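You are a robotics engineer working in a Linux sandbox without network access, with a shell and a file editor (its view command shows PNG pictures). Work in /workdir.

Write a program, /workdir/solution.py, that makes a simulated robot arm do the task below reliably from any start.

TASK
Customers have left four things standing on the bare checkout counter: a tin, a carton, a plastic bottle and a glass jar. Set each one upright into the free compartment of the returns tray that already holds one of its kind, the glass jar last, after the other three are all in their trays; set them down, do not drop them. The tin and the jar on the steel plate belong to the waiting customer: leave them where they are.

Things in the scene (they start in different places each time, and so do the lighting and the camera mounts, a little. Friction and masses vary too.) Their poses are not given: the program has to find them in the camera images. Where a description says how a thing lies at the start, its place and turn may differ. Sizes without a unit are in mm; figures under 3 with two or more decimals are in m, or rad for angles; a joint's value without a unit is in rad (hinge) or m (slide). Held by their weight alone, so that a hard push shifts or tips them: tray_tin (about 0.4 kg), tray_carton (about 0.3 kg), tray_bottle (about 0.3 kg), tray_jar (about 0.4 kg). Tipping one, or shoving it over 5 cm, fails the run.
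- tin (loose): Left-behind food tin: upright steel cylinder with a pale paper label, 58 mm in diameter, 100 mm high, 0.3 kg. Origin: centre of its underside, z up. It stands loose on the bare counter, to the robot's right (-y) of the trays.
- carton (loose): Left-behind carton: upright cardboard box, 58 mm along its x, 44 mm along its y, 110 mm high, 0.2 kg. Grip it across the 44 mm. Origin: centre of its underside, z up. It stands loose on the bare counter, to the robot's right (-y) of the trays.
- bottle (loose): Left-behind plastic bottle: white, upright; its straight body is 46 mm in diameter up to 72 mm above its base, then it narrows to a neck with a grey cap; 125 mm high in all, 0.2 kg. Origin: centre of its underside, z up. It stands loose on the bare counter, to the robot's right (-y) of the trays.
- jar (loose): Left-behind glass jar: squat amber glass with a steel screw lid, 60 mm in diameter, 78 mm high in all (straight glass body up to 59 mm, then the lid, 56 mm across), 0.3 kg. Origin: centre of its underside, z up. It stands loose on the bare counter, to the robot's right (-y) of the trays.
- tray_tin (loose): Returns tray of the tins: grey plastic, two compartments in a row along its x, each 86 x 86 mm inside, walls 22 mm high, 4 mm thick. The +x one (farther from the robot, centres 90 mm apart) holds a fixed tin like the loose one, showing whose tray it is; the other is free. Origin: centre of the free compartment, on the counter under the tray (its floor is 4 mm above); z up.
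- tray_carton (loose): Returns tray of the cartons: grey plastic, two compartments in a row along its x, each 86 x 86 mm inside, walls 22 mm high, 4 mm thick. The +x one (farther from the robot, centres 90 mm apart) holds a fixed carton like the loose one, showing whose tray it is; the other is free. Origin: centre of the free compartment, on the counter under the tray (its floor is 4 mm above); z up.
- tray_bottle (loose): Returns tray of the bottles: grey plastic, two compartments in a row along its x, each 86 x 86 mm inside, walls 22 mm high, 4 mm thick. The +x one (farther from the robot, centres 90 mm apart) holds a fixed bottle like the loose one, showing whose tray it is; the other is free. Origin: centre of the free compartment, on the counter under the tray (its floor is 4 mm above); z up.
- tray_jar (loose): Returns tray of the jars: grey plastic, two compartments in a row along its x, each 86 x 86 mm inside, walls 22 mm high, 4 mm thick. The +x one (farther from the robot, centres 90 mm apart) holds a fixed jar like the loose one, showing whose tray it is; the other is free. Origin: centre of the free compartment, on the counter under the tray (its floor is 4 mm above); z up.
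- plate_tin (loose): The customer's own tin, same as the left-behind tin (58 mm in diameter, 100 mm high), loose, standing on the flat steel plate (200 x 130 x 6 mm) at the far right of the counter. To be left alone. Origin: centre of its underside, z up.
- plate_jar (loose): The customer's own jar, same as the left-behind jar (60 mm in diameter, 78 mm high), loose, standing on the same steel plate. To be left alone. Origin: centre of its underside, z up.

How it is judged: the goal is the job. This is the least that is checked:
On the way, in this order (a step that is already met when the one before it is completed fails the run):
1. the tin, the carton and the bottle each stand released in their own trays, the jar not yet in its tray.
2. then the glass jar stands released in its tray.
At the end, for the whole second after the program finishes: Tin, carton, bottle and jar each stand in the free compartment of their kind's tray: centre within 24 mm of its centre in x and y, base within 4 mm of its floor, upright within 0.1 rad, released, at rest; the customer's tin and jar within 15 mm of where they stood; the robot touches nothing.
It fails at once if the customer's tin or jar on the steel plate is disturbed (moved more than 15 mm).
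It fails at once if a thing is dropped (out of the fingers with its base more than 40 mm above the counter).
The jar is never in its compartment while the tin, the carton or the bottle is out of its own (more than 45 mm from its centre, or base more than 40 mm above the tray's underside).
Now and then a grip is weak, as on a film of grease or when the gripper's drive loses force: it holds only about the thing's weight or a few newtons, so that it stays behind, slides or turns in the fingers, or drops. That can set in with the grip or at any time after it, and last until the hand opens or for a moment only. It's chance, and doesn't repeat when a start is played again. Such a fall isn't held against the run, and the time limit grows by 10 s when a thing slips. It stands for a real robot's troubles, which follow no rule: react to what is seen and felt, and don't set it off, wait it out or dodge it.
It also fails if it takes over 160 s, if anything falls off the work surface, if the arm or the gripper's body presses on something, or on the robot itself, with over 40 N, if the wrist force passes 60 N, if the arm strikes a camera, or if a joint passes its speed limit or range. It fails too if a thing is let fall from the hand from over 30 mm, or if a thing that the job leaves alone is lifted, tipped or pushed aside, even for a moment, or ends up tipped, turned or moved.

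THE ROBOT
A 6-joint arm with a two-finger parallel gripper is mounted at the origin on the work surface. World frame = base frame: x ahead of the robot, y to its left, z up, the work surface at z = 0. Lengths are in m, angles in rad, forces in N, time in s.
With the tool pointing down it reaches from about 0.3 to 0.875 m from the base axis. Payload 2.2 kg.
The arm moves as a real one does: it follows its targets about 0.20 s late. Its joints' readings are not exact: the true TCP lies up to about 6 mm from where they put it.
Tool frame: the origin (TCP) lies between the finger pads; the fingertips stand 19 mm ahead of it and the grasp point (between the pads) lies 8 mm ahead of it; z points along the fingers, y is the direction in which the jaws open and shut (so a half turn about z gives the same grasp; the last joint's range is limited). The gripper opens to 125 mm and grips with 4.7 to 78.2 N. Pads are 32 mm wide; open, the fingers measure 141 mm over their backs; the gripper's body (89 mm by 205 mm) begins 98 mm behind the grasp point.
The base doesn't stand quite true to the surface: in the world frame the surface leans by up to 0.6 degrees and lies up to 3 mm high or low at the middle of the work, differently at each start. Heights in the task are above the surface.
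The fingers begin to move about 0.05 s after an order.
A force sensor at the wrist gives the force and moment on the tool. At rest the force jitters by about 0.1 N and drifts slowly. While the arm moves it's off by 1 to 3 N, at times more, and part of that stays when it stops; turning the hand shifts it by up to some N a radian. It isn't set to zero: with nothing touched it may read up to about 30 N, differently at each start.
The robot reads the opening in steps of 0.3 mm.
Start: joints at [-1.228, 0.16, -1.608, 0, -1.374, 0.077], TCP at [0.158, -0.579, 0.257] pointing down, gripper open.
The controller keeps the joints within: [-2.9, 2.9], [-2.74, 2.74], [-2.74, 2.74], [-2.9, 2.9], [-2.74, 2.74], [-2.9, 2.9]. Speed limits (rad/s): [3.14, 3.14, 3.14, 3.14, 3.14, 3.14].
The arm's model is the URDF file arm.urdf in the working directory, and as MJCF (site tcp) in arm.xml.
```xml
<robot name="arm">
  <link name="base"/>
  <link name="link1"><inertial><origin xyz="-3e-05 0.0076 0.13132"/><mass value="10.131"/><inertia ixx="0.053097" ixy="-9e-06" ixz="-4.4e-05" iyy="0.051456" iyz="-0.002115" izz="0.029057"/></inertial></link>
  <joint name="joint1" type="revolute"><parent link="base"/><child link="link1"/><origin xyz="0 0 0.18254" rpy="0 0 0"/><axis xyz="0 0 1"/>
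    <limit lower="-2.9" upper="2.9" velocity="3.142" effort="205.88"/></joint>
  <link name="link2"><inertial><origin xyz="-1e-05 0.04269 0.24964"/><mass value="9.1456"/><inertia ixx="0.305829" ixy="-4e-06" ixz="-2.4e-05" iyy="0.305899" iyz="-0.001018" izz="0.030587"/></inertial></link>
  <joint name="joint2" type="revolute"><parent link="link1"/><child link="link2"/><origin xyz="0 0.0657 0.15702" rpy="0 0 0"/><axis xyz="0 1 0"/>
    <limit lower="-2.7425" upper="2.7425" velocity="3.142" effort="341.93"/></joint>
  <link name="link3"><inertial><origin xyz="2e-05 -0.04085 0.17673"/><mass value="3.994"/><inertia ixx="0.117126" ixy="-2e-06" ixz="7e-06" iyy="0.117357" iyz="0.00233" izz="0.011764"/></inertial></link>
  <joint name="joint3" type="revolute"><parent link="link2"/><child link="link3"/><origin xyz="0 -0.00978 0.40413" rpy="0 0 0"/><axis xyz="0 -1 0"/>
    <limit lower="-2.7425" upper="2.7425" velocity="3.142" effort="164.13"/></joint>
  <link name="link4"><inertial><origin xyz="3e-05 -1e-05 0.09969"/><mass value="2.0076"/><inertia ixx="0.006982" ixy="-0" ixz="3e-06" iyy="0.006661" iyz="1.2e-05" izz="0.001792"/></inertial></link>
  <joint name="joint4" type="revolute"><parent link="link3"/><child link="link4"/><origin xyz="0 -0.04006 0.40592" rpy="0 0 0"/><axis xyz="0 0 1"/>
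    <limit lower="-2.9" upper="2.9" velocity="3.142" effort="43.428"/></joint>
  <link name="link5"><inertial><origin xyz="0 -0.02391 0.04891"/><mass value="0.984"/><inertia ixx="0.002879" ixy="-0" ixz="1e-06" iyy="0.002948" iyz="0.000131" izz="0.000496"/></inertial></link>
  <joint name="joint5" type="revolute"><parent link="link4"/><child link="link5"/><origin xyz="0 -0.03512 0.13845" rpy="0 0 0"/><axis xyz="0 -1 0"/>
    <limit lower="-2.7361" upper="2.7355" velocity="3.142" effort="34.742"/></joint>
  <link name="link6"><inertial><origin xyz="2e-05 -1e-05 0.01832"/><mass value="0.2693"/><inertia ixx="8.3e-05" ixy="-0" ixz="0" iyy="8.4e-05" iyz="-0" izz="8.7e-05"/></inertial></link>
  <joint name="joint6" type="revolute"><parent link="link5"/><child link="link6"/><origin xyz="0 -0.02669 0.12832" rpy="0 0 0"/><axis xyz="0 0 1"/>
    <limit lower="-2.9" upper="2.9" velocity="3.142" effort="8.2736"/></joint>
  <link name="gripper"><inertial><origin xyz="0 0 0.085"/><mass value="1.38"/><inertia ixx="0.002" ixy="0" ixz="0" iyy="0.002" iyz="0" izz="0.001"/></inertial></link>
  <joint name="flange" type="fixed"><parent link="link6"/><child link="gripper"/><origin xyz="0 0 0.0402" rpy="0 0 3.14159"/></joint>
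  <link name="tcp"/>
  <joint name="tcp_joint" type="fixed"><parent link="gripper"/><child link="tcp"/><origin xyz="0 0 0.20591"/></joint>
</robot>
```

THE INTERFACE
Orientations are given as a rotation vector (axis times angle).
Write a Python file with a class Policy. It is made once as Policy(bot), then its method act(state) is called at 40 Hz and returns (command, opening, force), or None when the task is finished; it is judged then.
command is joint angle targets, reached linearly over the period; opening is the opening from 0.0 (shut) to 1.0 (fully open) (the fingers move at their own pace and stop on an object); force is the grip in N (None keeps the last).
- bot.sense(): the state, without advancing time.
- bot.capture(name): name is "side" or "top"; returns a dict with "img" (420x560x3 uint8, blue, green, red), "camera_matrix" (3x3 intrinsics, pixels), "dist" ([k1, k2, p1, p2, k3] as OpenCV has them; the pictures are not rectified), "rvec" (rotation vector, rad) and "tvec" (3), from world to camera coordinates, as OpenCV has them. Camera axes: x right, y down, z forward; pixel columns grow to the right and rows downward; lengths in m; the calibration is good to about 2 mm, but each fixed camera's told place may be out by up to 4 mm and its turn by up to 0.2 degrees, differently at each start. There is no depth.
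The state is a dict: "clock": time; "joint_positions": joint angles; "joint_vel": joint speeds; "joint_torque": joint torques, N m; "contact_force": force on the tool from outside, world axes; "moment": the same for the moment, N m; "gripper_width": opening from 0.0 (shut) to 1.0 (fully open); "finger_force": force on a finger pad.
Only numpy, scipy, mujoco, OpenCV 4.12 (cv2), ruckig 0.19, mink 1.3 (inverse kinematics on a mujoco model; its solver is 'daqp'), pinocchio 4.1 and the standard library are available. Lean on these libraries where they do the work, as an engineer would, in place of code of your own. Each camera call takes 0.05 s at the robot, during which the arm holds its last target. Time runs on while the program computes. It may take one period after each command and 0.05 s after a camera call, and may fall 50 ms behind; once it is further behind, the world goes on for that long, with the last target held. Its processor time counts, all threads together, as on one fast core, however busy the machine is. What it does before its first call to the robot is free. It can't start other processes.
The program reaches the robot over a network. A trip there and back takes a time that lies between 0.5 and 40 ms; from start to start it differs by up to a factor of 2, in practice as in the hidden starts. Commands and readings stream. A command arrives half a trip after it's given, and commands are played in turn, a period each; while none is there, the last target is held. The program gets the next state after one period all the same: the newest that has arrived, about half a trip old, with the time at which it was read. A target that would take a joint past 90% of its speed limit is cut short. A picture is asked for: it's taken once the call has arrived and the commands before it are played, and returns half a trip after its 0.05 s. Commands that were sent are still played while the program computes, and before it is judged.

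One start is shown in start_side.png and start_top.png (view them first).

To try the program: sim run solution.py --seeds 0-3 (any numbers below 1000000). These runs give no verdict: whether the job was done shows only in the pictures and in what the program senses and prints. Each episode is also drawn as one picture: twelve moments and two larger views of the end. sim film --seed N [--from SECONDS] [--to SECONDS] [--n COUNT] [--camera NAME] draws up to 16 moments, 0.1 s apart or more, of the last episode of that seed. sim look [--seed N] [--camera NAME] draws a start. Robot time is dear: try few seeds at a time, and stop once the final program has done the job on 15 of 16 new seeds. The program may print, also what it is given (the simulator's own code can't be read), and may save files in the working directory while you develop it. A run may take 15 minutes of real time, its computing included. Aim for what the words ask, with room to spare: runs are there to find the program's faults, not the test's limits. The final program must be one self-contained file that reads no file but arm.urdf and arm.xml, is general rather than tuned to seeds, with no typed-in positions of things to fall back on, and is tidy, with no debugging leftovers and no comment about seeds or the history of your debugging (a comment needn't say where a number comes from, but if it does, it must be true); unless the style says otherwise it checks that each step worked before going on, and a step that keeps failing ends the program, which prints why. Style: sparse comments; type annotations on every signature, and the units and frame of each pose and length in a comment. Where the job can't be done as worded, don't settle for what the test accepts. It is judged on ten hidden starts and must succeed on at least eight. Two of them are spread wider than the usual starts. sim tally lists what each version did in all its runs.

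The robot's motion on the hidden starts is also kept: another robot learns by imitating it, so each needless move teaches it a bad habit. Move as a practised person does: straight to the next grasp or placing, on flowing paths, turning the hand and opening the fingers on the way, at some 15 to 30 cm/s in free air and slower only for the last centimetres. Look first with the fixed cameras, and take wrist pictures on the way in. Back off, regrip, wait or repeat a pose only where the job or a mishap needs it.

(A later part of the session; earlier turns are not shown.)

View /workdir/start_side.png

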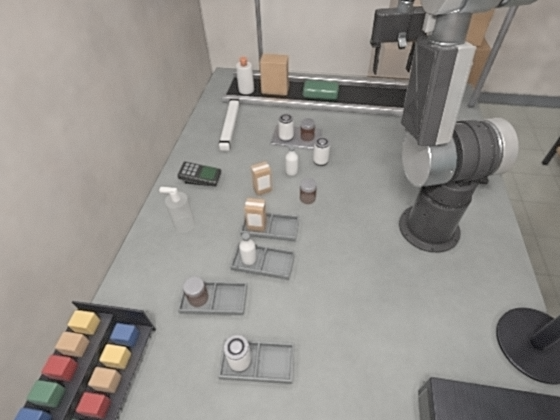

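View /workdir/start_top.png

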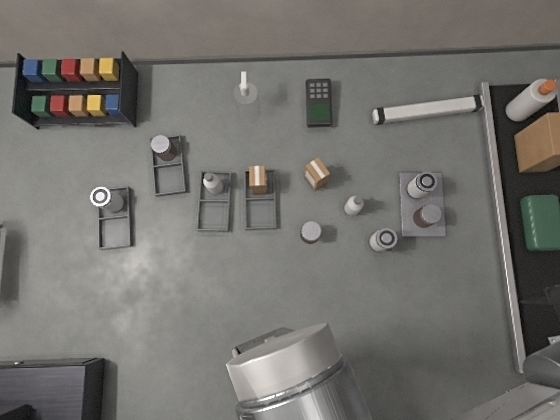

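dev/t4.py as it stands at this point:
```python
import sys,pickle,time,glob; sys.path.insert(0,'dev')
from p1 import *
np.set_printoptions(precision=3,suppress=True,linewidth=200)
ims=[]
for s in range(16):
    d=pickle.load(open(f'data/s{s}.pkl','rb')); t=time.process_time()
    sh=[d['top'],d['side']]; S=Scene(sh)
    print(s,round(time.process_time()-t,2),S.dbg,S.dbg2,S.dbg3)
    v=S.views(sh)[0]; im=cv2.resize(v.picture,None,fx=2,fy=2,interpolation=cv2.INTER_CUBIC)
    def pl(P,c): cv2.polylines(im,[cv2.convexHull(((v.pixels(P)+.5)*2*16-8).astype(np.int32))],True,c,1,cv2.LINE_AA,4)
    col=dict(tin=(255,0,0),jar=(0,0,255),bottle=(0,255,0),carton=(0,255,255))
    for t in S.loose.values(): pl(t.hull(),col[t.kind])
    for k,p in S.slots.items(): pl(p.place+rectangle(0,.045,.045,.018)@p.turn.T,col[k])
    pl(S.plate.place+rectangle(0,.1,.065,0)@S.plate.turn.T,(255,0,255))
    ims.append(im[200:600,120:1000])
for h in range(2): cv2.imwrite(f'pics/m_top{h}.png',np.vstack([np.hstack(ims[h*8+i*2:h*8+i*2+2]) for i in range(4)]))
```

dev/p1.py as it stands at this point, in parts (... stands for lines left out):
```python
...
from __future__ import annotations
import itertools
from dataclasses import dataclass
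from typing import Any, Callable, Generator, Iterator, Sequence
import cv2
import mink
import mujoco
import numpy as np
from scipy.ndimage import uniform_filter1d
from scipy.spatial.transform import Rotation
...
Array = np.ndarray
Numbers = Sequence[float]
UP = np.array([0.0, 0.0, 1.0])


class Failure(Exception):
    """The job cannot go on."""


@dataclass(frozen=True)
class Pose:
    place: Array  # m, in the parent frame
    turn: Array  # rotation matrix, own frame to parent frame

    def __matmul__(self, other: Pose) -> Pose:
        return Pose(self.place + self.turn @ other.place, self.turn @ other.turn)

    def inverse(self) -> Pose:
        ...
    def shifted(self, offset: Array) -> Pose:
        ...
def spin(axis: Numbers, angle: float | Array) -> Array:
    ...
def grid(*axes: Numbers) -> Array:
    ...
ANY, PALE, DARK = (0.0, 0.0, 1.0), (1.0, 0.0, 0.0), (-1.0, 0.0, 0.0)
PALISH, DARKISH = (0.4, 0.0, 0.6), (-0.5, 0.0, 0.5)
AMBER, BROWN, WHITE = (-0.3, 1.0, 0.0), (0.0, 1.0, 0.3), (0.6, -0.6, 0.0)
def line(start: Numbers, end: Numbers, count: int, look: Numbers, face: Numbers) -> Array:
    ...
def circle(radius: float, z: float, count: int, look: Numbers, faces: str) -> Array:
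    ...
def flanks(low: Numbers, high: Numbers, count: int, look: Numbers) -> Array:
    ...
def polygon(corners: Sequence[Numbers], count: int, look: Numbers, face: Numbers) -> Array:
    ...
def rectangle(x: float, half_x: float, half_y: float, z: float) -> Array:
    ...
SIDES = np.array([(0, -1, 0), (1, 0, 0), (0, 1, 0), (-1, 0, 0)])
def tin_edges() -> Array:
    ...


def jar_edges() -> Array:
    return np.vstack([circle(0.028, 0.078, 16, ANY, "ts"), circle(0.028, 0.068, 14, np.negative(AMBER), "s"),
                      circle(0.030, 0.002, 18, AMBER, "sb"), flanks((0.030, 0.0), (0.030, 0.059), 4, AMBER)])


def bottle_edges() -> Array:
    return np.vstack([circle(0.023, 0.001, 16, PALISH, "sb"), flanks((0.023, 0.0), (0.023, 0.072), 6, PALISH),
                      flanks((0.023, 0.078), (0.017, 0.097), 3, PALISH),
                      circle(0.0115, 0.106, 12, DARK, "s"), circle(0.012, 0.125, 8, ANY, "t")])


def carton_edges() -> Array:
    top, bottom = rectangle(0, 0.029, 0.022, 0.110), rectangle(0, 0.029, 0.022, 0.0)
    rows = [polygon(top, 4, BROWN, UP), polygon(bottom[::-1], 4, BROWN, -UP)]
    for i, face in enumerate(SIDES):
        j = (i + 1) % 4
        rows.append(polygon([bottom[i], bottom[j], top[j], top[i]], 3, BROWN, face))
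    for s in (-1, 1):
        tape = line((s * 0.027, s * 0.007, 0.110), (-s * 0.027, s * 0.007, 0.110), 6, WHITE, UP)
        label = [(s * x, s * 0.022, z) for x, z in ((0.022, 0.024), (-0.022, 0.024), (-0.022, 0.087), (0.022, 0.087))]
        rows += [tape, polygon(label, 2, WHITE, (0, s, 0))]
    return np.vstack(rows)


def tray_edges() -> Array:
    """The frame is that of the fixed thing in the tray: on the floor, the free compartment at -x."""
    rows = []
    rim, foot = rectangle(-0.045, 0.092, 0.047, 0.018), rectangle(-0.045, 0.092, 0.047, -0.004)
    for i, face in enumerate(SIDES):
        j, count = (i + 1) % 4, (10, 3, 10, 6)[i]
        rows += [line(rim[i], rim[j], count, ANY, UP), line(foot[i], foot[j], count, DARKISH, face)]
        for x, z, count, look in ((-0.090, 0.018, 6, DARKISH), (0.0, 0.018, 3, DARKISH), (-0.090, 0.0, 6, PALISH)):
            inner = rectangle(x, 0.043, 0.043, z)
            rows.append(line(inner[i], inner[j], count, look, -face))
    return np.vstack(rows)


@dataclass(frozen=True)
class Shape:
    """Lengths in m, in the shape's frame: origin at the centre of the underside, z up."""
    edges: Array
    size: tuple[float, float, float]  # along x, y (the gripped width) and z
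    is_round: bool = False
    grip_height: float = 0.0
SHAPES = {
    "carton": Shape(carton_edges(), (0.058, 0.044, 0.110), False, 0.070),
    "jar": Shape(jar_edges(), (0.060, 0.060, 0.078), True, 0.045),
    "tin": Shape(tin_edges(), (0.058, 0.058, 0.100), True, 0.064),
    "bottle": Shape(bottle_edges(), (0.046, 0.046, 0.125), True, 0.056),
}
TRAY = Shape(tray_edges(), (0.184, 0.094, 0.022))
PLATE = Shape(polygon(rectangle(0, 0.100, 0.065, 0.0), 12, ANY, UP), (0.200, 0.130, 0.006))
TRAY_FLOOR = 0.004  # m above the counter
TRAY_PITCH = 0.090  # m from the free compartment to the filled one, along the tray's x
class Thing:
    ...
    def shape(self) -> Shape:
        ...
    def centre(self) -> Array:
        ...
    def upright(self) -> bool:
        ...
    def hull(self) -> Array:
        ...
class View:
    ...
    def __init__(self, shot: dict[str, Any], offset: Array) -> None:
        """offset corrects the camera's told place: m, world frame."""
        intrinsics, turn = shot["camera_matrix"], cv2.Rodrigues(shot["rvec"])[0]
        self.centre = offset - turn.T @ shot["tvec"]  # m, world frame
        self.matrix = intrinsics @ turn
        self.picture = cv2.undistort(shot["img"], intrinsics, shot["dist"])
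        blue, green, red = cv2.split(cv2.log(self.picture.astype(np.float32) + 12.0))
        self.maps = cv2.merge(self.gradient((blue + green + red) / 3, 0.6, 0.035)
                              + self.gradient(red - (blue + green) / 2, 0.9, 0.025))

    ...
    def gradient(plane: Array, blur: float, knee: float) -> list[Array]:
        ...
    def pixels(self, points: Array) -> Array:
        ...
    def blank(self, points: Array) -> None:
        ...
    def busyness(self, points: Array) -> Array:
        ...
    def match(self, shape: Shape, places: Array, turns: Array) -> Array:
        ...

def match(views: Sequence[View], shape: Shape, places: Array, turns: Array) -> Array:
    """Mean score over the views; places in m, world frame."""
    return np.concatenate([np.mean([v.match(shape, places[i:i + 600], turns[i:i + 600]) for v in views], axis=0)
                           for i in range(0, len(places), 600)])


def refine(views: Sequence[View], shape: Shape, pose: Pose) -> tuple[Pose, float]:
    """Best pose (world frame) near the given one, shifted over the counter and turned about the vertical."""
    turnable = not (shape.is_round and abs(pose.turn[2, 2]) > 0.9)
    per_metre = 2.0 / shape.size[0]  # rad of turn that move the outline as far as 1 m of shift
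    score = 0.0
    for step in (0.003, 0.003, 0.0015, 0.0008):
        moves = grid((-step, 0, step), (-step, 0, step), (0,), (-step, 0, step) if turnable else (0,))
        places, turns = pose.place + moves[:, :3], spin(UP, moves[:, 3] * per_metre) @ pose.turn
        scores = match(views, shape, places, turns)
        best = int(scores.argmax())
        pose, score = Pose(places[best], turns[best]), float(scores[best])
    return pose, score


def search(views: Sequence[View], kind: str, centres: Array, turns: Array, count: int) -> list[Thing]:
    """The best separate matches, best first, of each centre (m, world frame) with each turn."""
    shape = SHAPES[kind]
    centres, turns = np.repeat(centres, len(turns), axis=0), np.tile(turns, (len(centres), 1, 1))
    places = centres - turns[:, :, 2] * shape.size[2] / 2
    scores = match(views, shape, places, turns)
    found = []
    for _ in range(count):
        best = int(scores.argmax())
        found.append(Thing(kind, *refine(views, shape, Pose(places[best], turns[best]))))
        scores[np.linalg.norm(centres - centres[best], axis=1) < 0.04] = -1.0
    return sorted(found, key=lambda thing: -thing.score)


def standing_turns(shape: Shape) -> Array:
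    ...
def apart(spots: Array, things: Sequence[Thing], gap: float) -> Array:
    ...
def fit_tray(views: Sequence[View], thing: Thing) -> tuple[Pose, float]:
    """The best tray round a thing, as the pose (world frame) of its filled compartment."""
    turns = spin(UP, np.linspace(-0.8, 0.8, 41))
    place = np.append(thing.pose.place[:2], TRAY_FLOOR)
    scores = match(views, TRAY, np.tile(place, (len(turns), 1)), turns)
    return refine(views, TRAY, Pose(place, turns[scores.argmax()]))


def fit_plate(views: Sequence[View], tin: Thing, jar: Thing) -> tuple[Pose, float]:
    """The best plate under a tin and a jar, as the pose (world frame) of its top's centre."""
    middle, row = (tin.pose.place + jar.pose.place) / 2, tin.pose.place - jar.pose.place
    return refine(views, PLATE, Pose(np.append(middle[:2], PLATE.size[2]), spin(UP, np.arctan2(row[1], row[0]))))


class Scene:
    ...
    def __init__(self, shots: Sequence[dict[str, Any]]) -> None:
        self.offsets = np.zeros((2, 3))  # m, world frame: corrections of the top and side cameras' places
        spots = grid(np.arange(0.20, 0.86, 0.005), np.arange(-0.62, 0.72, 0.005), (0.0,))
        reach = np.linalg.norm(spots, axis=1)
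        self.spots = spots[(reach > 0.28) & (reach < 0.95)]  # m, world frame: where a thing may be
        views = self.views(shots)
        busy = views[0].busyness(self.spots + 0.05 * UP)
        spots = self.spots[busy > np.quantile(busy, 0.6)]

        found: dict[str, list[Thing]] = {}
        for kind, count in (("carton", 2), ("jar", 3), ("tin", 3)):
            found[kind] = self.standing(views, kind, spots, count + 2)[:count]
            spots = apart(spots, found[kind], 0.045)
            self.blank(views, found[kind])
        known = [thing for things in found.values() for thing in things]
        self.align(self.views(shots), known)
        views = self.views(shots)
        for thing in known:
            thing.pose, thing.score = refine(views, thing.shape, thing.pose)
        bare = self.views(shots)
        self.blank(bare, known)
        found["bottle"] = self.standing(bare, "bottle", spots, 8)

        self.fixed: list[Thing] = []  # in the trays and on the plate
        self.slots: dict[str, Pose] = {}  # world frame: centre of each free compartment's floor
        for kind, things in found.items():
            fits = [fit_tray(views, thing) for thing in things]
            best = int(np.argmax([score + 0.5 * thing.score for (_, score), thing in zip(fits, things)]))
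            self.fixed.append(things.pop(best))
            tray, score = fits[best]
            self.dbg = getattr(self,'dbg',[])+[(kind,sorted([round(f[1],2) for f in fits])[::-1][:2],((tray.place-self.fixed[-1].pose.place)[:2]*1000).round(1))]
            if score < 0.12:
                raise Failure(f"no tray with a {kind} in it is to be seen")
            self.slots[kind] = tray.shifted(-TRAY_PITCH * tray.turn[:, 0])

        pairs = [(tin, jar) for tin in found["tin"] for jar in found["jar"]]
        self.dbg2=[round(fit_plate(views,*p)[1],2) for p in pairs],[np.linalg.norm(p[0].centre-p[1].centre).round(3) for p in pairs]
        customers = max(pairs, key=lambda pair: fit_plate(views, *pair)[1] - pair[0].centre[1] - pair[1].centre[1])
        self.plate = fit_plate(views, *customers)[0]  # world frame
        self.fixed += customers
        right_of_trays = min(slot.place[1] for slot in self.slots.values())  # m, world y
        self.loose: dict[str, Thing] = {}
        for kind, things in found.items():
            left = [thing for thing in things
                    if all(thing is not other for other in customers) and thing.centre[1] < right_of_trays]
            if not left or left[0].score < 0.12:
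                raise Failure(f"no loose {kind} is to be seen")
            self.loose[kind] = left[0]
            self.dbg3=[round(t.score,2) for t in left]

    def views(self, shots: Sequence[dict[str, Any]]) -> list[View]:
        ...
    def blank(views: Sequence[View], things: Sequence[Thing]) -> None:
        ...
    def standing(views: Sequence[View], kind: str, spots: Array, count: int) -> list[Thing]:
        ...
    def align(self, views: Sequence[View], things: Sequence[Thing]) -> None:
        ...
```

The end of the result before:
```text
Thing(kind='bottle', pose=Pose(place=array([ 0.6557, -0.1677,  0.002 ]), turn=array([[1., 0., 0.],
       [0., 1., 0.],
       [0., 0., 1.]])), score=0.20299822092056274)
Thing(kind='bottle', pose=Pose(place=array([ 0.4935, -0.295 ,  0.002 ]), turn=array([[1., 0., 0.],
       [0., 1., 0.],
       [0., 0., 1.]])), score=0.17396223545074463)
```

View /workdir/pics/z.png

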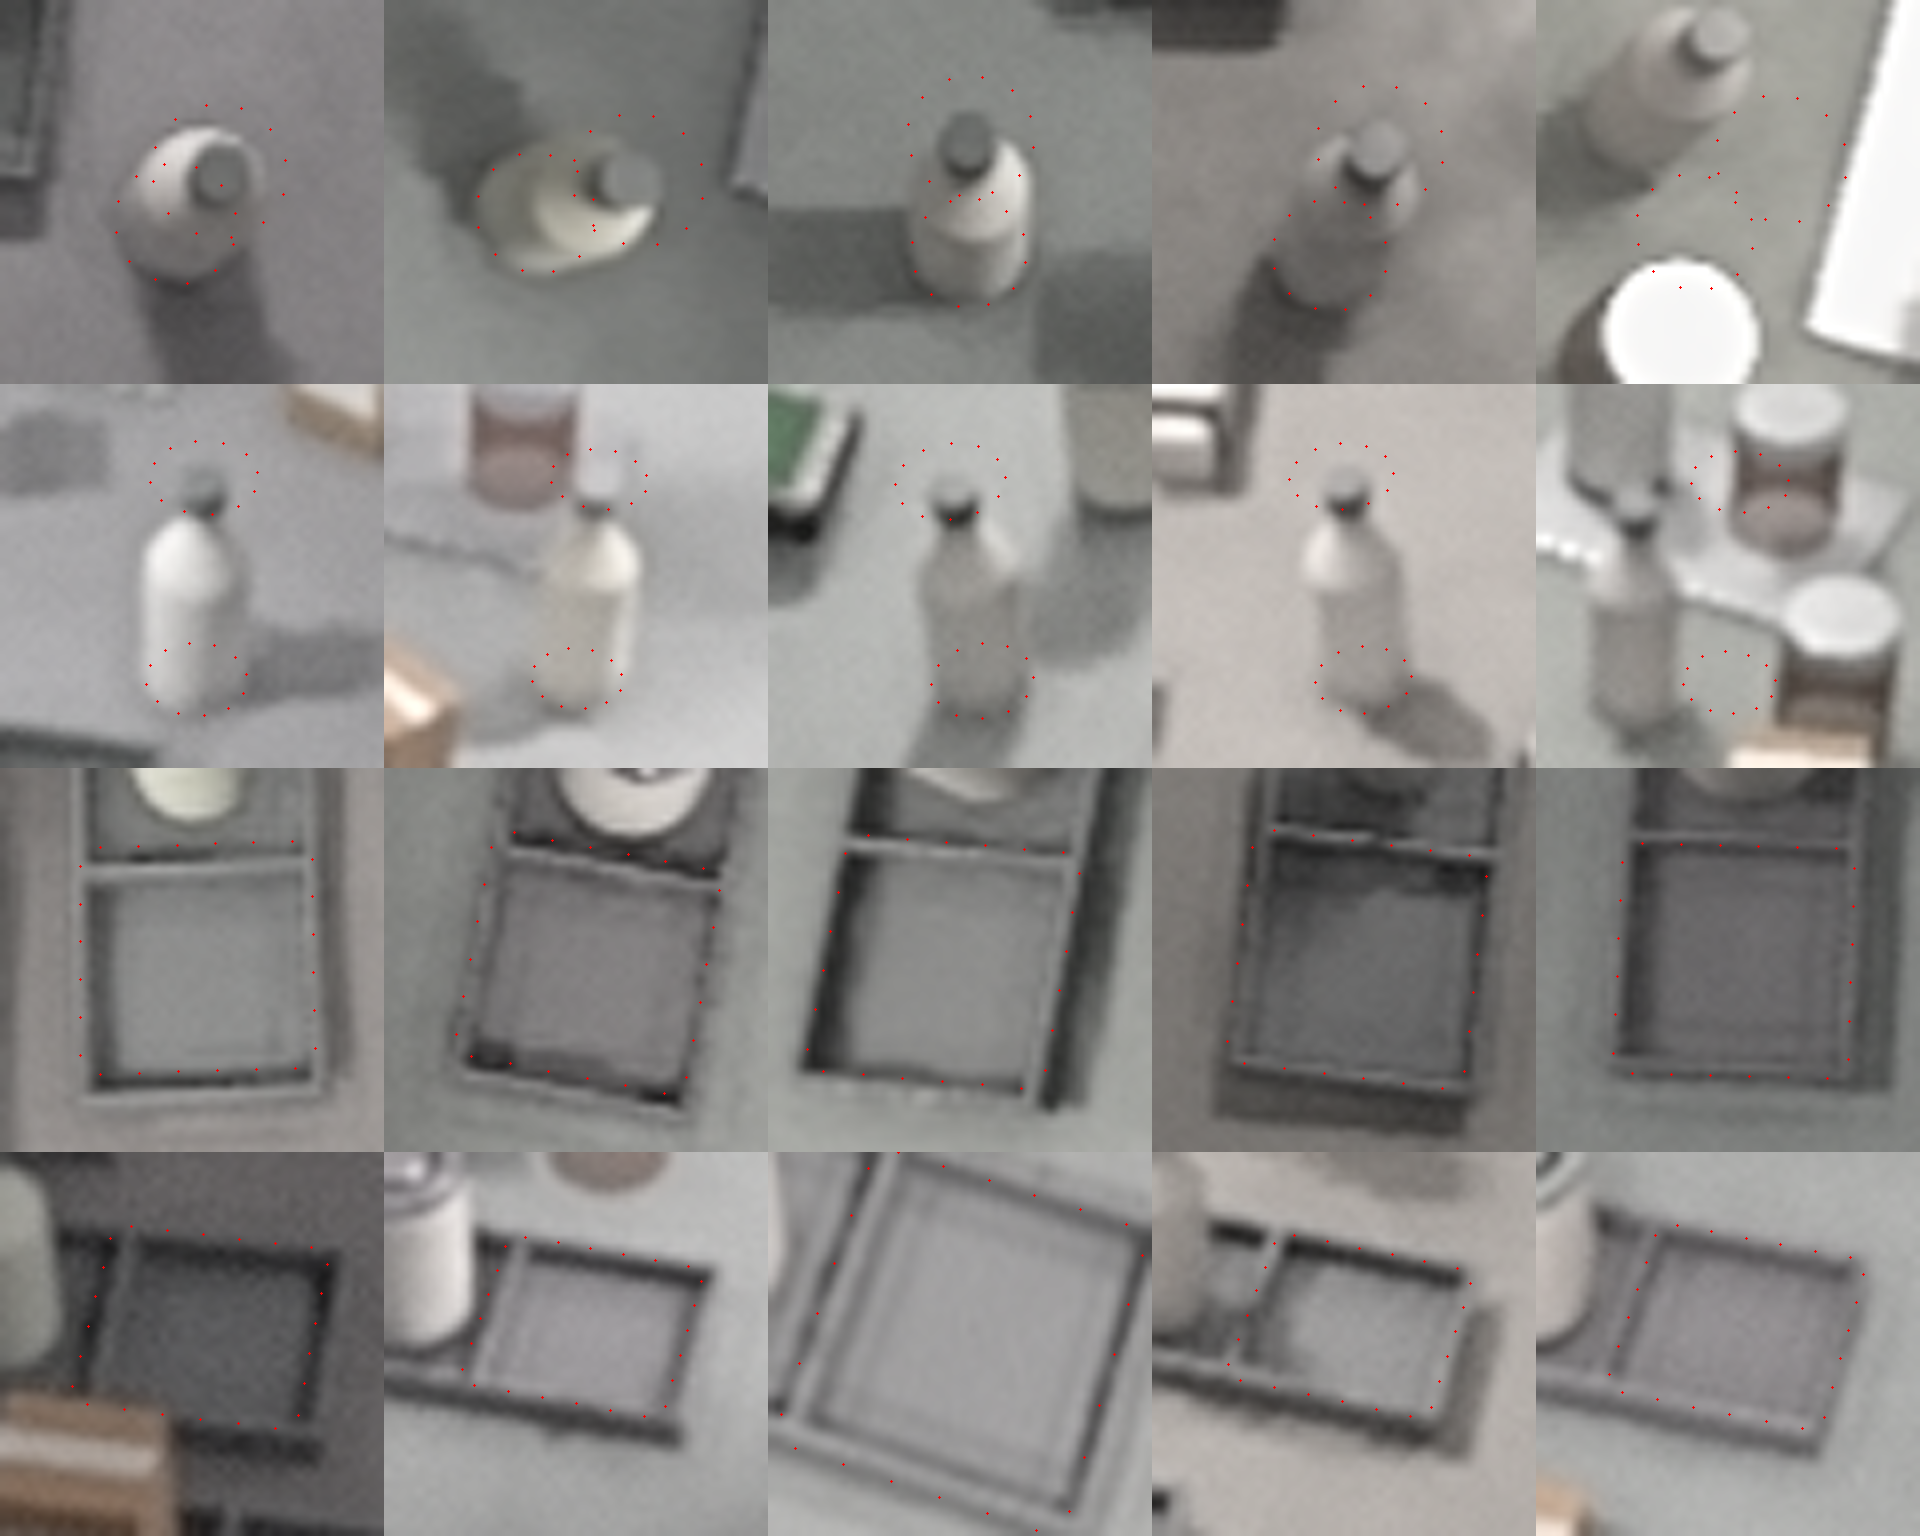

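```bash
cd /workdir; cat > dev/t6.py <<'E'
import sys,pickle,time,glob; sys.path.insert(0,'dev')
from p1 import *
import p1
np.set_printoptions(precision=2,suppress=True,linewidth=220)
D=[pickle.load(open(f'data/s{s}.pkl','rb')) for s in range(16)]
SS=pickle.load(open('dev/SS.pkl','rb'))
SS[15].loose['bottle'].pose=Pose(np.array([.535,-.27,.002]),np.eye(3))
def bot(body,capb=.108,sh=(.011,.100),cr=PALISH,rc=.012):
    return np.vstack([circle(0.023, 0.001, 14, body, "sb"), flanks((0.023, 0.0), (0.023, 0.072), 6, body),
        flanks((0.023, 0.074), sh, 4, PALISH if body!=ANY else ANY), circle(.023,.072,12,cr,'s'), 
        circle(rc, capb, 14, DARK, "s"), circle(rc, 0.125, 8, ANY, "t"),flanks((rc,capb),(rc,.125),2,DARKISH)])
g0=View.gradient
for knee in (.035,.015,.008):
  View.gradient=staticmethod(lambda p,b,k:g0(p,b,knee if k==.035 else k))
  VV=[]
  for s,S in enumerate(SS):
    V=S.views([D[s]['top'],D[s]['side']]); known=[t for t in S.fixed+list(S.loose.values()) if t.kind!='bottle']; S.blank(V,known)
    sp=apart(S.spots,known,.05); sp=sp[(sp[:,1]<min(p.place[1] for p in S.slots.values())-.05)&(sp[:,0]<.8)]
    VV.append((V,sp))
  for name,e in (('old',bottle_edges()),('any',bot(ANY)),('pal.2',bot((.2,0,.8))),('any2',bot(ANY,.105,(.014,.098))),('any3',bot(ANY,.105,(.014,.098),PALE)),('any4',bot(ANY,.105,(.014,.098),PALE,.0105))):
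    SHAPES['bottle']=Shape(e,(.046,.046,.125),True); o=[]
    for S,(V,sp) in zip(SS,VV):
        c=S.standing(V,'bottle',sp,6); gt=S.loose['bottle'].centre
        ok=[np.linalg.norm(t.centre-gt)<.02 for t in c]
        o.append((max([t.score for t,k in zip(c,ok) if k]+[0]),max(t.score for t,k in zip(c,ok) if not k)))
    o=np.array(o); r=o[:,0]/o[:,1]; print(knee,name,r,'%.2f %.2f'%(r.mean(),o[:,0].min()))
E
OMP_NUM_THREADS=1 python dev/t6.py
```

```text
0.035 old [3.33 1.8  3.76 2.27 2.25 3.26 2.1  1.57 1.87 2.37 2.9  2.49 1.91 3.09 0.99 0.86] 2.30 0.15
0.035 any [2.34 1.42 2.49 2.07 2.28 2.54 2.22 2.07 1.71 1.76 2.34 2.   1.76 2.39 1.36 1.36] 2.01 0.25
0.035 pal.2 [2.65 1.87 2.99 2.26 2.27 3.4  2.18 1.87 1.62 2.03 2.96 2.15 1.96 2.86 1.31 1.07] 2.22 0.16
0.035 any2 [2.35 1.49 2.44 2.03 2.11 2.56 2.09 1.98 1.73 1.75 2.37 2.17 1.77 2.28 1.4  1.21] 1.98 0.23
0.035 any3 [2.3  1.47 2.32 2.09 2.1  2.53 2.04 1.92 1.63 1.71 2.32 2.24 1.61 2.21 1.33 1.21] 1.94 0.24
0.035 any4 [2.29 1.52 2.4  2.07 2.34 2.6  2.21 1.97 1.72 1.75 2.28 2.04 1.75 2.22 1.24 1.24] 1.98 0.26
0.015 old [3.13 1.79 3.49 2.16 2.18 3.   2.05 1.58 1.86 2.48 2.91 2.39 1.89 3.1  0.96 0.86] 2.24 0.17
0.015 any [2.22 1.33 2.34 1.96 2.01 2.42 2.09 2.12 1.65 1.71 2.32 1.79 1.75 2.3  1.34 1.4 ] 1.92 0.32
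0.015 pal.2 [2.67 2.09 2.98 2.26 2.19 3.37 2.14 1.96 1.63 2.   2.91 2.24 1.99 2.93 1.29 1.08] 2.23 0.19
0.015 any2 [2.13 1.39 2.29 2.11 1.9  2.44 1.98 2.04 1.73 1.62 2.36 1.92 1.76 2.2  1.44 1.35] 1.92 0.30
0.015 any3 [2.14 1.39 2.2  2.08 1.92 2.43 2.15 2.   1.68 1.62 2.31 1.89 1.62 2.16 1.34 1.21] 1.88 0.28
0.015 any4 [2.19 1.49 2.25 2.01 2.12 2.5  2.17 2.04 1.75 1.68 2.28 1.83 1.73 2.18 1.24 1.29] 1.92 0.32
0.008 old [3.03 1.76 3.25 2.09 2.15 2.89 2.   1.58 1.87 2.38 2.79 2.19 1.77 2.9  0.93 0.88] 2.15 0.19
0.008 any [2.14 1.3  2.26 2.1  1.85 2.32 2.   2.05 1.59 1.68 2.27 1.69 1.73 2.22 1.36 1.41] 1.87 0.35
0.008 pal.2 [2.62 2.05 2.97 2.27 2.13 3.26 2.1  1.95 1.63 1.98 2.86 2.27 1.99 2.95 1.25 1.06] 2.21 0.21
0.008 any2 [2.24 1.34 2.15 2.01 1.77 2.35 1.9  2.12 1.69 1.57 2.32 1.8  1.73 2.18 1.44 1.37] 1.87 0.33
0.008 any3 [2.02 1.34 2.12 2.   1.81 2.35 2.04 2.06 1.68 1.58 2.28 1.77 1.61 2.15 1.32 1.19] 1.83 0.31
0.008 any4 [2.1  1.44 2.1  2.   2.   2.41 2.05 2.05 1.76 1.66 2.25 1.71 1.69 2.13 1.22 1.31] 1.87 0.35
```

```bash
cd /workdir; python - <<'E'
s=open('dev/t6.py').read()
s=s[:s.index('g0=')]+'''
g0=View.gradient
for knee,blur in ((.025,.6),(.02,.9)):
  View.gradient=staticmethod(lambda p,b,k:g0(p,blur if k==.035 else b,knee if k==.035 else k))
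  VV=[]
  for s,S in enumerate(SS):
    V=S.views([D[s]['top'],D[s]['side']]); known=[t for t in S.fixed+list(S.loose.values()) if t.kind!='bottle']; S.blank(V,known)
    sp=apart(S.spots,known,.05); sp=sp[(sp[:,1]<min(p.place[1] for p in S.slots.values())-.05)&(sp[:,0]<.8)]
    VV.append((V,sp))
  def b2(nc,ncr,body=ANY,cr=PALISH):
    return np.vstack([circle(0.023, 0.001, 14, body, "sb"), flanks((0.023, 0.0), (0.023, 0.072), 6, body),
        flanks((0.023, 0.074), (.012,.1), 4, body), circle(.023,.072,ncr,cr,'s'), 
        circle(.0115, .107, nc, DARK, "s"), circle(.012, 0.125, nc*2//3, ANY, "ts"),flanks((.012,.108),(.012,.125),2,DARKISH)])
  for name,e in (('any',bot(ANY)),('b2',b2(14,12)),('cap',b2(24,12)),('cr',b2(20,20)),('cr any',b2(20,12,ANY,ANY)),('cap.1',b2(24,12,(.1,0,.9)))):
    SHAPES['bottle']=Shape(e,(.046,.046,.125),True); o=[];fp=[]
    for S,(V,sp) in zip(SS,VV):
        c=S.standing(V,'bottle',sp,6); gt=S.loose['bottle'].centre
        ok=[np.linalg.norm(t.centre-gt)<.02 for t in c]
        o.append((max([t.score for t,k in zip(c,ok) if k]+[0]),max(t.score for t,k in zip(c,ok) if not k)))
        t=[t for t,k in zip(c,ok) if not k][0]; t2=[t for t,k in zip(c,ok) if k][0]; fp.append(np.r_[t.centre[:2],[match([v],t.shape,q.pose.place[None],q.pose.turn[None])[0] for q in (t,t2) for v in V]])
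    o=np.array(o); r=o[:,0]/o[:,1]; print(knee,name,r,'%.2f %.2f'%(r.mean(),o[:,0].min()))
    if name=='cap' and blur==.6: print(np.array(fp))
'''
open('dev/t7.py','w').write(s)
E
OMP_NUM_THREADS=1 python dev/t7.py
```

```text
0.025 any [2.3  1.39 2.44 2.03 2.17 2.5  2.16 2.11 1.71 1.74 2.34 1.91 1.75 2.37 1.31 1.38] 1.98 0.28
0.025 b2 [2.33 1.35 2.46 2.12 2.09 2.46 2.33 2.06 1.72 1.76 2.4  2.13 1.83 2.33 1.36 1.36] 2.01 0.27
0.025 cap [2.49 1.54 2.48 1.51 2.08 2.68 2.06 1.85 1.73 1.75 2.34 2.2  2.28 2.4  1.48 1.48] 2.02 0.28
[[ 0.77 -0.29  0.2   0.15  0.48  0.4 ]
 [ 0.79 -0.44  0.05  0.33  0.45  0.13]
 [ 0.74 -0.45  0.14  0.23  0.42  0.49]
 [ 0.74 -0.48  0.16  0.26  0.37  0.28]
 [ 0.79 -0.5   0.15  0.21  0.43  0.31]
 [ 0.73 -0.45  0.11  0.26  0.5   0.48]
 [ 0.8  -0.45  0.07  0.31  0.41  0.39]
 [ 0.8  -0.48  0.1   0.27  0.3   0.39]
 [ 0.79 -0.51  0.12  0.25  0.32  0.31]
 [ 0.8  -0.52  0.15  0.22  0.49  0.15]
 [ 0.8  -0.52  0.16  0.25  0.51  0.44]
 [ 0.39 -0.2   0.25  0.1   0.47  0.31]
 [ 0.74 -0.45  0.11  0.2   0.41  0.31]
 [ 0.48 -0.48  0.23  0.17  0.48  0.48]
 [ 0.8  -0.46  0.1   0.3   0.32  0.28]
 [ 0.79 -0.45  0.05  0.33  0.35  0.22]]
0.025 cr [2.26 1.49 2.44 1.85 2.27 2.55 2.38 2.09 1.79 1.82 2.55 2.24 2.15 2.42 1.32 1.38] 2.06 0.26
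0.025 cr any [2.45 1.48 2.6  1.63 2.17 2.72 2.07 2.07 1.75 1.92 2.45 2.1  2.19 2.57 1.63 1.61] 2.09 0.28
0.025 cap.1 [2.55 1.55 2.59 1.57 2.09 2.79 2.07 1.81 1.72 1.8  2.38 2.33 2.24 2.5  1.41 1.31] 2.04 0.25
0.02 any [2.13 1.34 2.15 1.8  1.88 2.36 2.05 1.86 1.45 1.68 2.2  1.91 1.61 2.12 1.35 1.36] 1.83 0.28
0.02 b2 [2.17 1.29 2.19 1.88 1.87 2.4  2.09 1.88 1.52 1.73 2.23 2.05 1.67 2.14 1.4  1.35] 1.87 0.29
0.02 cap [2.33 1.42 2.28 1.48 1.93 2.47 1.9  1.77 1.52 1.68 2.16 2.08 1.97 2.18 1.38 1.46] 1.88 0.30
0.02 cr [2.11 1.45 2.15 1.72 2.07 2.43 2.15 1.96 1.58 1.73 2.37 2.2  1.99 2.15 1.3  1.38] 1.92 0.28
0.02 cr any [2.25 1.48 2.37 1.58 1.97 2.59 1.94 1.81 1.53 1.81 2.21 1.94 2.04 2.32 1.61 1.55] 1.94 0.29
0.02 cap.1 [2.33 1.44 2.39 1.52 1.92 2.5  2.09 1.78 1.51 1.7  2.19 2.24 1.89 2.28 1.2  1.27] 1.89 0.26
```

```bash
cd /workdir; python - <<'E'
import re
s=open('dev/p1.py').read()
a=s.index('def bottle_edges'); b=s.index('def carton_edges')
s=s[:a]+'''def bottle_edges() -> Array:
    body = [circle(0.023, 0.001, 14, ANY, "sb"), flanks((0.023, 0.0), (0.023, 0.072), 6, ANY)]
    shoulder = [circle(0.023, 0.072, 14, ANY, "s"), flanks((0.023, 0.074), (0.012, 0.100), 4, ANY)]
    cap = [circle(0.0115, 0.107, 18, DARK, "s"), circle(0.012, 0.125, 12, ANY, "ts"),
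           flanks((0.012, 0.108), (0.012, 0.125), 2, DARKISH)]
    return np.vstack(body + shoulder + cap)


'''+s[b:]
a=s.index('def tray_edges'); b=s.index('@dataclass(frozen=True)\nclass Shape')
s=s[:a]+'''def tray_edges() -> Array:
    """The rims, paler than the walls. The frame is that of the tray's fixed thing: the free compartment is at -x."""
    return np.vstack([polygon(rectangle(-0.090, 0.042, 0.042, 0.018), 8, DARK, UP),
                      polygon(rectangle(0.0, 0.042, 0.042, 0.018), 4, DARK, UP),
                      polygon(rectangle(-0.045, 0.093, 0.048, 0.018), 8, (0.5, 0.0, 0.2), UP)])


'''+s[b:]
s=s.replace('0.6, 0.035)','0.6, 0.028)')
s=s.replace('''    """Mean score over the views; places in m, world frame."""
    return np.concatenate([np.mean([v.match(shape, places[i:i + 600], turns[i:i + 600]) for v in views], axis=0)
                           for i in range(0, len(places), 600)])''','''    """Mean score over the views, of which the first counts most; places in m, world frame."""
    return np.concatenate([np.average([view.match(shape, places[i:i + 600], turns[i:i + 600]) for view in views],
                                      axis=0, weights=(0.6, 0.4)[:len(views)]) for i in range(0, len(places), 600)])''')
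s=s.replace('''    return refine(views, PLATE, Pose(np.append(middle[:2], PLATE.size[2]), spin(UP, np.arctan2(row[1], row[0]))))''','''    moves = grid(*[np.arange(-3, 4) * 0.005] * 2, (0,), np.arange(-6, 7) * 0.07)
    places = np.append(middle[:2], PLATE.size[2]) + moves[:, :3]
    turns = spin(UP, np.arctan2(row[1], row[0]) + moves[:, 3])
    best = match(views, PLATE, places, turns).argmax()
    return refine(views, PLATE, Pose(places[best], turns[best]))''')
open('dev/p1.py','w').write(s)
E
OMP_NUM_THREADS=1 python dev/t4.py | sed 's/np.float64//g;s/array//g'
```

```text
0 1.65 [('carton', [0.21, 0.05], ([0. , 1.5])), ('jar', [0.16, 0.1], ([0.8, 8.3])), ('tin', [0.24, 0.09], ([-0.8,  0.7])), ('bottle', [0.26, 0.12], ([0. , 7.5]))] ([0.11, 0.1, 0.29, 0.2], [(0.209), (0.165), (0.109), (0.441)]) [0.43, 0.17, 0.14]
1 1.43 [('carton', [0.23, 0.03], ([-2.3,  0.8])), ('jar', [0.32, 0.1], ([-2.2,  0. ])), ('tin', [0.35, 0.09], ([-3. ,  1.5])), ('bottle', [0.36, 0.09], ([-3.,  0.]))] ([0.17, 0.15, 0.12, 0.4], [(0.203), (0.218), (0.337), (0.099)]) [0.3, 0.19, 0.15]
Traceback (most recent call last):
  File "/workdir/dev/t4.py", line 7, in <module>
    sh=[d['top'],d['side']]; S=Scene(sh)
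                               ~~~~~^^^^
  File "/workdir/dev/p1.py", line 345, in __init__
    raise Failure(f"no tray with a {kind} in it is to be seen")
p1.Failure: no tray with a bottle in it is to be seen
```

```bash
cd /workdir; cat > dev/t8.py <<'E'
import sys,pickle,time,glob; sys.path.insert(0,'dev')
from p1 import *
D=[pickle.load(open(f'data/s{s}.pkl','rb')) for s in range(16)]
SS=pickle.load(open('dev/SS.pkl','rb'))
acc={}
for S,d in zip(SS,D):
    V=S.views([d['top'],d['side']])
    for t in S.fixed[:4]:
        sl=S.slots[t.kind]
        for c,v in enumerate(V):
            p=refine([v],t.shape,t.pose.shifted(.002*UP))[0].place
            X,Y=np.meshgrid(np.arange(-.16,.07,.0005),np.arange(-.08,.08,.0005))
            P=p+np.stack([X,Y,0*X+.018],-1).reshape(-1,3)@sl.turn.T
            q=v.pixels(P).reshape(*X.shape,2)
            im=cv2.remap(v.picture,q[...,0].copy(),q[...,1].copy(),cv2.INTER_CUBIC).astype('f'); im/=np.median(im)
            acc.setdefault((c,int(np.digitize(p[1],[.1,.3]))),[]).append(im)
def f(k):
    m=np.clip((np.mean(acc[k],0)-.4)*260,0,255).astype('uint8')
    for x in (-.135,-.045,.045): m[::6,int(round((x+.16)/.0005))]=(0,0,255)
    for y in (-.045,.045): m[int(round((y+.08)/.0005)),::6]=(0,0,255)
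    return m
cv2.imwrite('pics/z.png',cv2.resize(np.vstack([np.hstack([f((c,j)) for j in range(3)]) for c in (0,1)]),None,fx=1.4,fy=1.4,interpolation=cv2.INTER_NEAREST))
E
OMP_NUM_THREADS=1 python dev/t8.py
```

View /workdir/pics/z.png

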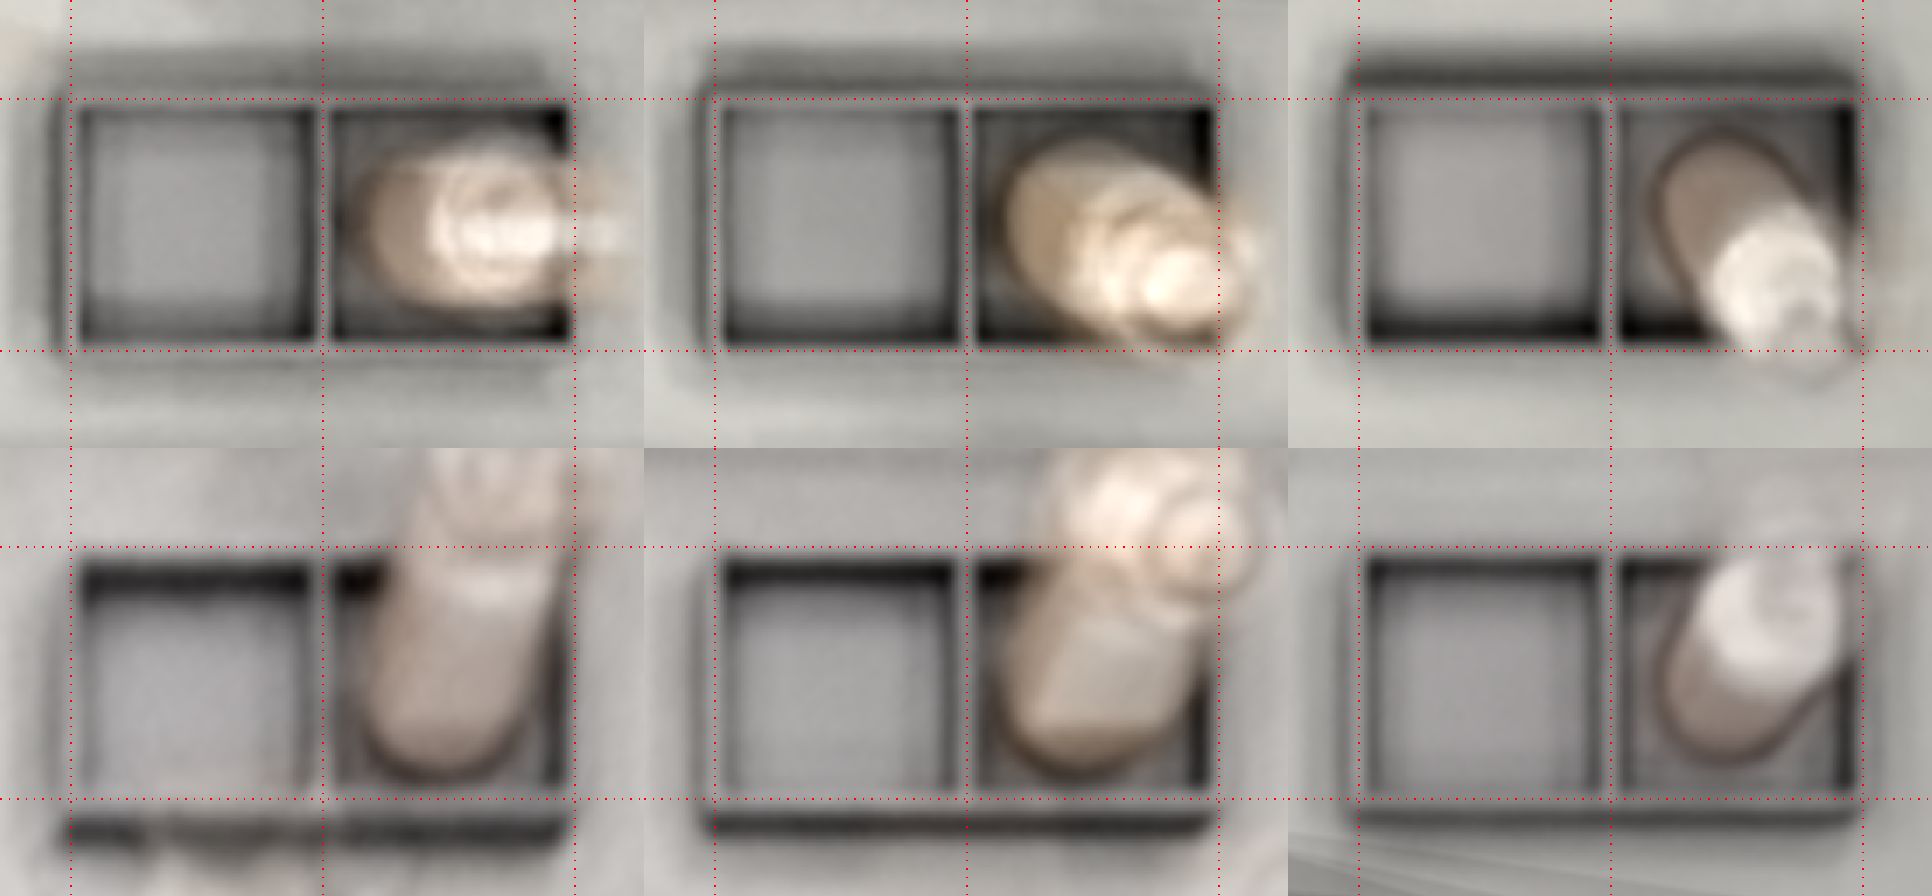

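```bash
cd /workdir; python - <<'E'
s=open('dev/p1.py').read()
a=s.index('def tray_edges'); b=s.index('@dataclass(frozen=True)\nclass Shape')
s=s[:a]+'''def tray_edges() -> Array:
    """Pale rims over dark walls. The frame is that of the tray's fixed thing: the free compartment is at -x."""
    rows = [polygon(rectangle(-0.090, 0.042, 0.042, 0.018), 8, DARK, UP),
            polygon(rectangle(0.0, 0.042, 0.042, 0.018), 3, DARK, UP)]
    rim, foot = rectangle(-0.045, 0.0925, 0.0475, 0.018), rectangle(-0.045, 0.093, 0.048, -0.004)
    floor = rectangle(-0.090, 0.042, 0.042, 0.0)
    for i, face in enumerate(SIDES):
        j, count = (i + 1) % 4, (10, 3, 10, 6)[i]
        rows += [line(rim[i], rim[j], count, PALE, face), line(foot[i], foot[j], count, DARKISH, face),
                 line(floor[i], floor[j], 5, PALISH, -face)]
    return np.vstack(rows)


'''+s[b:]
s=s.replace('''def refine(views: Sequence[View], shape: Shape, pose: Pose) -> tuple[Pose, float]:
    """Best pose (world frame) near the given one, shifted over the counter and turned about the vertical."""''','''def refine(views: Sequence[View], shape: Shape, pose: Pose, *attached: Shape) -> tuple[Pose, float]:
    """Best pose (world frame) near the given one, shifted over the counter and turned about the vertical."""''')
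s=s.replace('''        scores = match(views, shape, places, turns)
        best = int(scores.argmax())
        pose, score''','''        scores = sum(match(views, part, places, turns) for part in (shape, *attached))
        best = int(scores.argmax())
        pose, score''')
s=s.replace("return refine(views, TRAY, Pose(place, turns[scores.argmax()]))","return refine(views, TRAY, Pose(place, turns[scores.argmax()]), thing.shape)")
s=s.replace("int(np.argmax([score + 0.5 * thing.score for (_, score), thing in zip(fits, things)]))","int(np.argmax([match(views, TRAY, pose.place[None], pose.turn[None])[0] + score for pose, score in fits]))")
s=s.replace("sorted([round(f[1],2) for f in fits])[::-1][:2]","sorted([round(f[1]+float(match(views, TRAY, f[0].place[None], f[0].turn[None])[0]),2) for f in fits])[::-1][:2],round(self.fixed[-1].score,2)")
s=s.replace("if score < 0.12:","if score < 0.3:")
open('dev/p1.py','w').write(s)
E
OMP_NUM_THREADS=1 python dev/t4.py | sed 's/np.float64//g;s/array//g'
```

```text
0 1.52 [('carton', [1.13, 0.53], 0.46, ([-0.8,  1.5])), ('jar', [1.17, 0.79], 0.6, ([0., 0.])), ('tin', [1.5, 0.7], 0.56, ([-0.8,  0.8])), ('bottle', [0.92, 0.53], 0.36, ([-0.8, -0.8]))] ([0.11, 0.1, 0.29, 0.2], [(0.209), (0.165), (0.109), (0.441)]) [0.43, 0.17, 0.14]
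1 1.65 [('carton', [1.24, 0.51], 0.51, ([-2.3, -0.8])), ('jar', [1.56, 0.76], 0.6, ([-2.3, -0.8])), ('tin', [1.52, 0.67], 0.63, ([-3. ,  0.8])), ('bottle', [1.15, 0.42], 0.41, ([-3. , -1.5]))] ([0.17, 0.15, 0.12, 0.4], [(0.203), (0.218), (0.337), (0.099)]) [0.3, 0.19, 0.15]
2 2.04 [('carton', [1.36, 0.19], 0.5, ([0.7, 0. ])), ('jar', [1.43, 0.71], 0.6, ([0.7, 0.7])), ('tin', [1.54, 0.71], 0.6, ([0., 0.])), ('bottle', [1.14, 0.57], 0.28, ([3.8, 3.8]))] ([0.16, 0.15, 0.33, 0.1], [(0.304), (0.096), (0.1), (0.409)]) [0.43, 0.16, 0.16]
3 2.18 [('carton', [1.22, 0.38], 0.52, ([0. , 0.8])), ('jar', [1.16, 0.68], 0.54, ([1.5, 0.8])), ('tin', [1.54, 0.7], 0.64, ([-0.7,  1.5])), ('bottle', [1.29, 0.47], 0.32, ([0., 0.]))] ([0.07, 0.17, 0.25, 0.14], [(0.236), (0.207), (0.109), (0.154)]) [0.31, 0.17, 0.15, 0.15]
4 2.28 [('carton', [1.39, 0.4], 0.51, ([-1.5,  0.7])), ('jar', [1.3, 0.63], 0.64, ([-0.8,  0. ])), ('tin', [1.4, 0.75], 0.66, ([-0.8,  0.8])), ('bottle', [1.39, 0.54], 0.44, ([-0.8, -0.8]))] ([0.19, 0.36, 0.13, 0.13], [(0.315), (0.097), (0.105), (0.295)]) [0.36, 0.16, 0.15, 0.15, 0.14]
5 2.3 [('carton', [1.22, 0.31], 0.48, ([-0.8,  1.5])), ('jar', [1.33, 0.64], 0.56, ([0., 0.])), ('tin', [1.44, 0.79], 0.55, ([0., 0.])), ('bottle', [1.29, 0.54], 0.43, ([0.8, 3. ]))] ([0.42, 0.07, 0.2, 0.13], [(0.11), (0.335), (0.131), (0.258)]) [0.48, 0.2, 0.14, 0.14]
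6 2.2 [('carton', [1.2, 0.3], 0.48, ([-3. ,  0.8])), ('jar', [1.36, 0.72], 0.65, ([-0.8,  0.8])), ('tin', [1.47, 0.68], 0.65, ([-1.5,  0. ])), ('bottle', [1.31, 0.65], 0.43, ([-1.5, -3. ]))] ([0.11, 0.15, 0.17, 0.32], [(0.089), (0.294), (0.328), (0.095)]) [0.38, 0.16, 0.15, 0.14]
7 2.29 [('carton', [1.34, 0.36], 0.5, ([-0.8,  0.8])), ('jar', [1.52, 0.77], 0.59, ([0. , 0.8])), ('tin', [1.6, 0.73], 0.57, ([-1.5,  0.8])), ('bottle', [1.19, 0.44], 0.33, ([-0.8,  0.8]))] ([0.34, 0.13, 0.18, 0.11], [(0.089), (0.178), (0.25), (0.098)]) [0.31, 0.14, 0.13]
8 2.2 [('carton', [1.36, 0.22], 0.53, ([-2.3, -0.8])), ('jar', [1.31, 0.76], 0.62, ([0. , 0.8])), ('tin', [1.44, 0.64], 0.71, ([-0.8,  0.7])), ('bottle', [1.11, 0.36], 0.37, ([0. , 0.8]))] ([0.13, 0.13, 0.08, 0.32], [(0.147), (0.277), (0.121), (0.112)]) [0.28, 0.15, 0.15, 0.14, 0.13]
9 2.12 [('carton', [1.22, 0.49], 0.48, ([0. , 0.8])), ('jar', [1.23, 0.63], 0.64, ([0.8, 0. ])), ('tin', [1.44, 0.75], 0.65, ([-0.8,  0.8])), ('bottle', [1.1, 0.54], 0.31, ([0., 3.]))] ([0.36, 0.14, 0.08, 0.1], [(0.09), (0.352), (0.137), (0.193)]) [0.35, 0.18, 0.15]
10 2.1 [('carton', [1.28, 0.26], 0.47, ([-1.5,  0. ])), ('jar', [1.2, 0.65], 0.49, ([-0.7,  0. ])), ('tin', [1.16, 0.84], 0.52, ([-0.7,  0. ])), ('bottle', [1.16, 0.51], 0.44, ([-1.5,  0. ]))] ([0.12, 0.09, 0.12, 0.44], [(0.139), (0.351), (0.289), (0.112)]) [0.46, 0.2, 0.17, 0.16, 0.14, 0.14]
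11 2.17 [('carton', [1.27, 0.64], 0.53, ([-1.5,  0.8])), ('jar', [1.5, 0.77], 0.63, ([-0.8,  0. ])), ('tin', [1.56, 0.67], 0.63, ([-0.8,  0. ])), ('bottle', [1.2, 0.42], 0.41, ([ 0. , -0.8]))] ([0.33, 0.13, 0.24, 0.14], [(0.105), (0.214), (0.309), (0.194)]) [0.37, 0.18, 0.15]
12 2.19 [('carton', [1.42, 0.21], 0.56, ([0.7, 0.8])), ('jar', [1.36, 0.65], 0.67, ([0.7, 0. ])), ('tin', [1.37, 0.56], 0.64, ([0., 0.])), ('bottle', [0.89, 0.53], 0.41, ([0., 0.]))] ([0.21, 0.14, 0.17, 0.6], [(0.145), (0.291), (0.351), (0.099)]) [0.34, 0.16, 0.13, 0.13]
13 2.1 [('carton', [1.22, 0.42], 0.48, ([0., 0.])), ('jar', [1.39, 0.72], 0.64, ([0.8, 0.8])), ('tin', [1.39, 0.8], 0.61, ([0. , 0.8])), ('bottle', [1.23, 0.51], 0.33, ([ 0.8, -0.8]))] ([0.39, 0.13, 0.12, 0.14], [(0.113), (0.163), (0.2), (0.096)]) [0.46, 0.18, 0.18, 0.15]
14 2.03 [('carton', [1.31, 0.33], 0.52, ([ 0. , -0.8])), ('jar', [1.55, 0.66], 0.64, ([0., 0.])), ('tin', [1.42, 0.67], 0.63, ([0., 0.])), ('bottle', [1.07, 0.58], 0.23, ([0., 0.]))] ([0.42, 0.13, 0.16, 0.11], [(0.103), (0.302), (0.143), (0.15)]) [0.3, 0.2, 0.19, 0.17, 0.16]
15 1.93 [('carton', [1.21, 0.32], 0.55, ([0., 0.])), ('jar', [1.45, 0.6], 0.58, ([0.7, 0. ])), ('tin', [1.25, 0.72], 0.49, ([ 0. , -0.8])), ('bottle', [1.03, 0.49], 0.33, ([ 3. , -0.7]))] ([0.12, 0.14, 0.08, 0.51], [(0.215), (0.351), (0.225), (0.096)]) [0.29, 0.17, 0.16, 0.15]
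```

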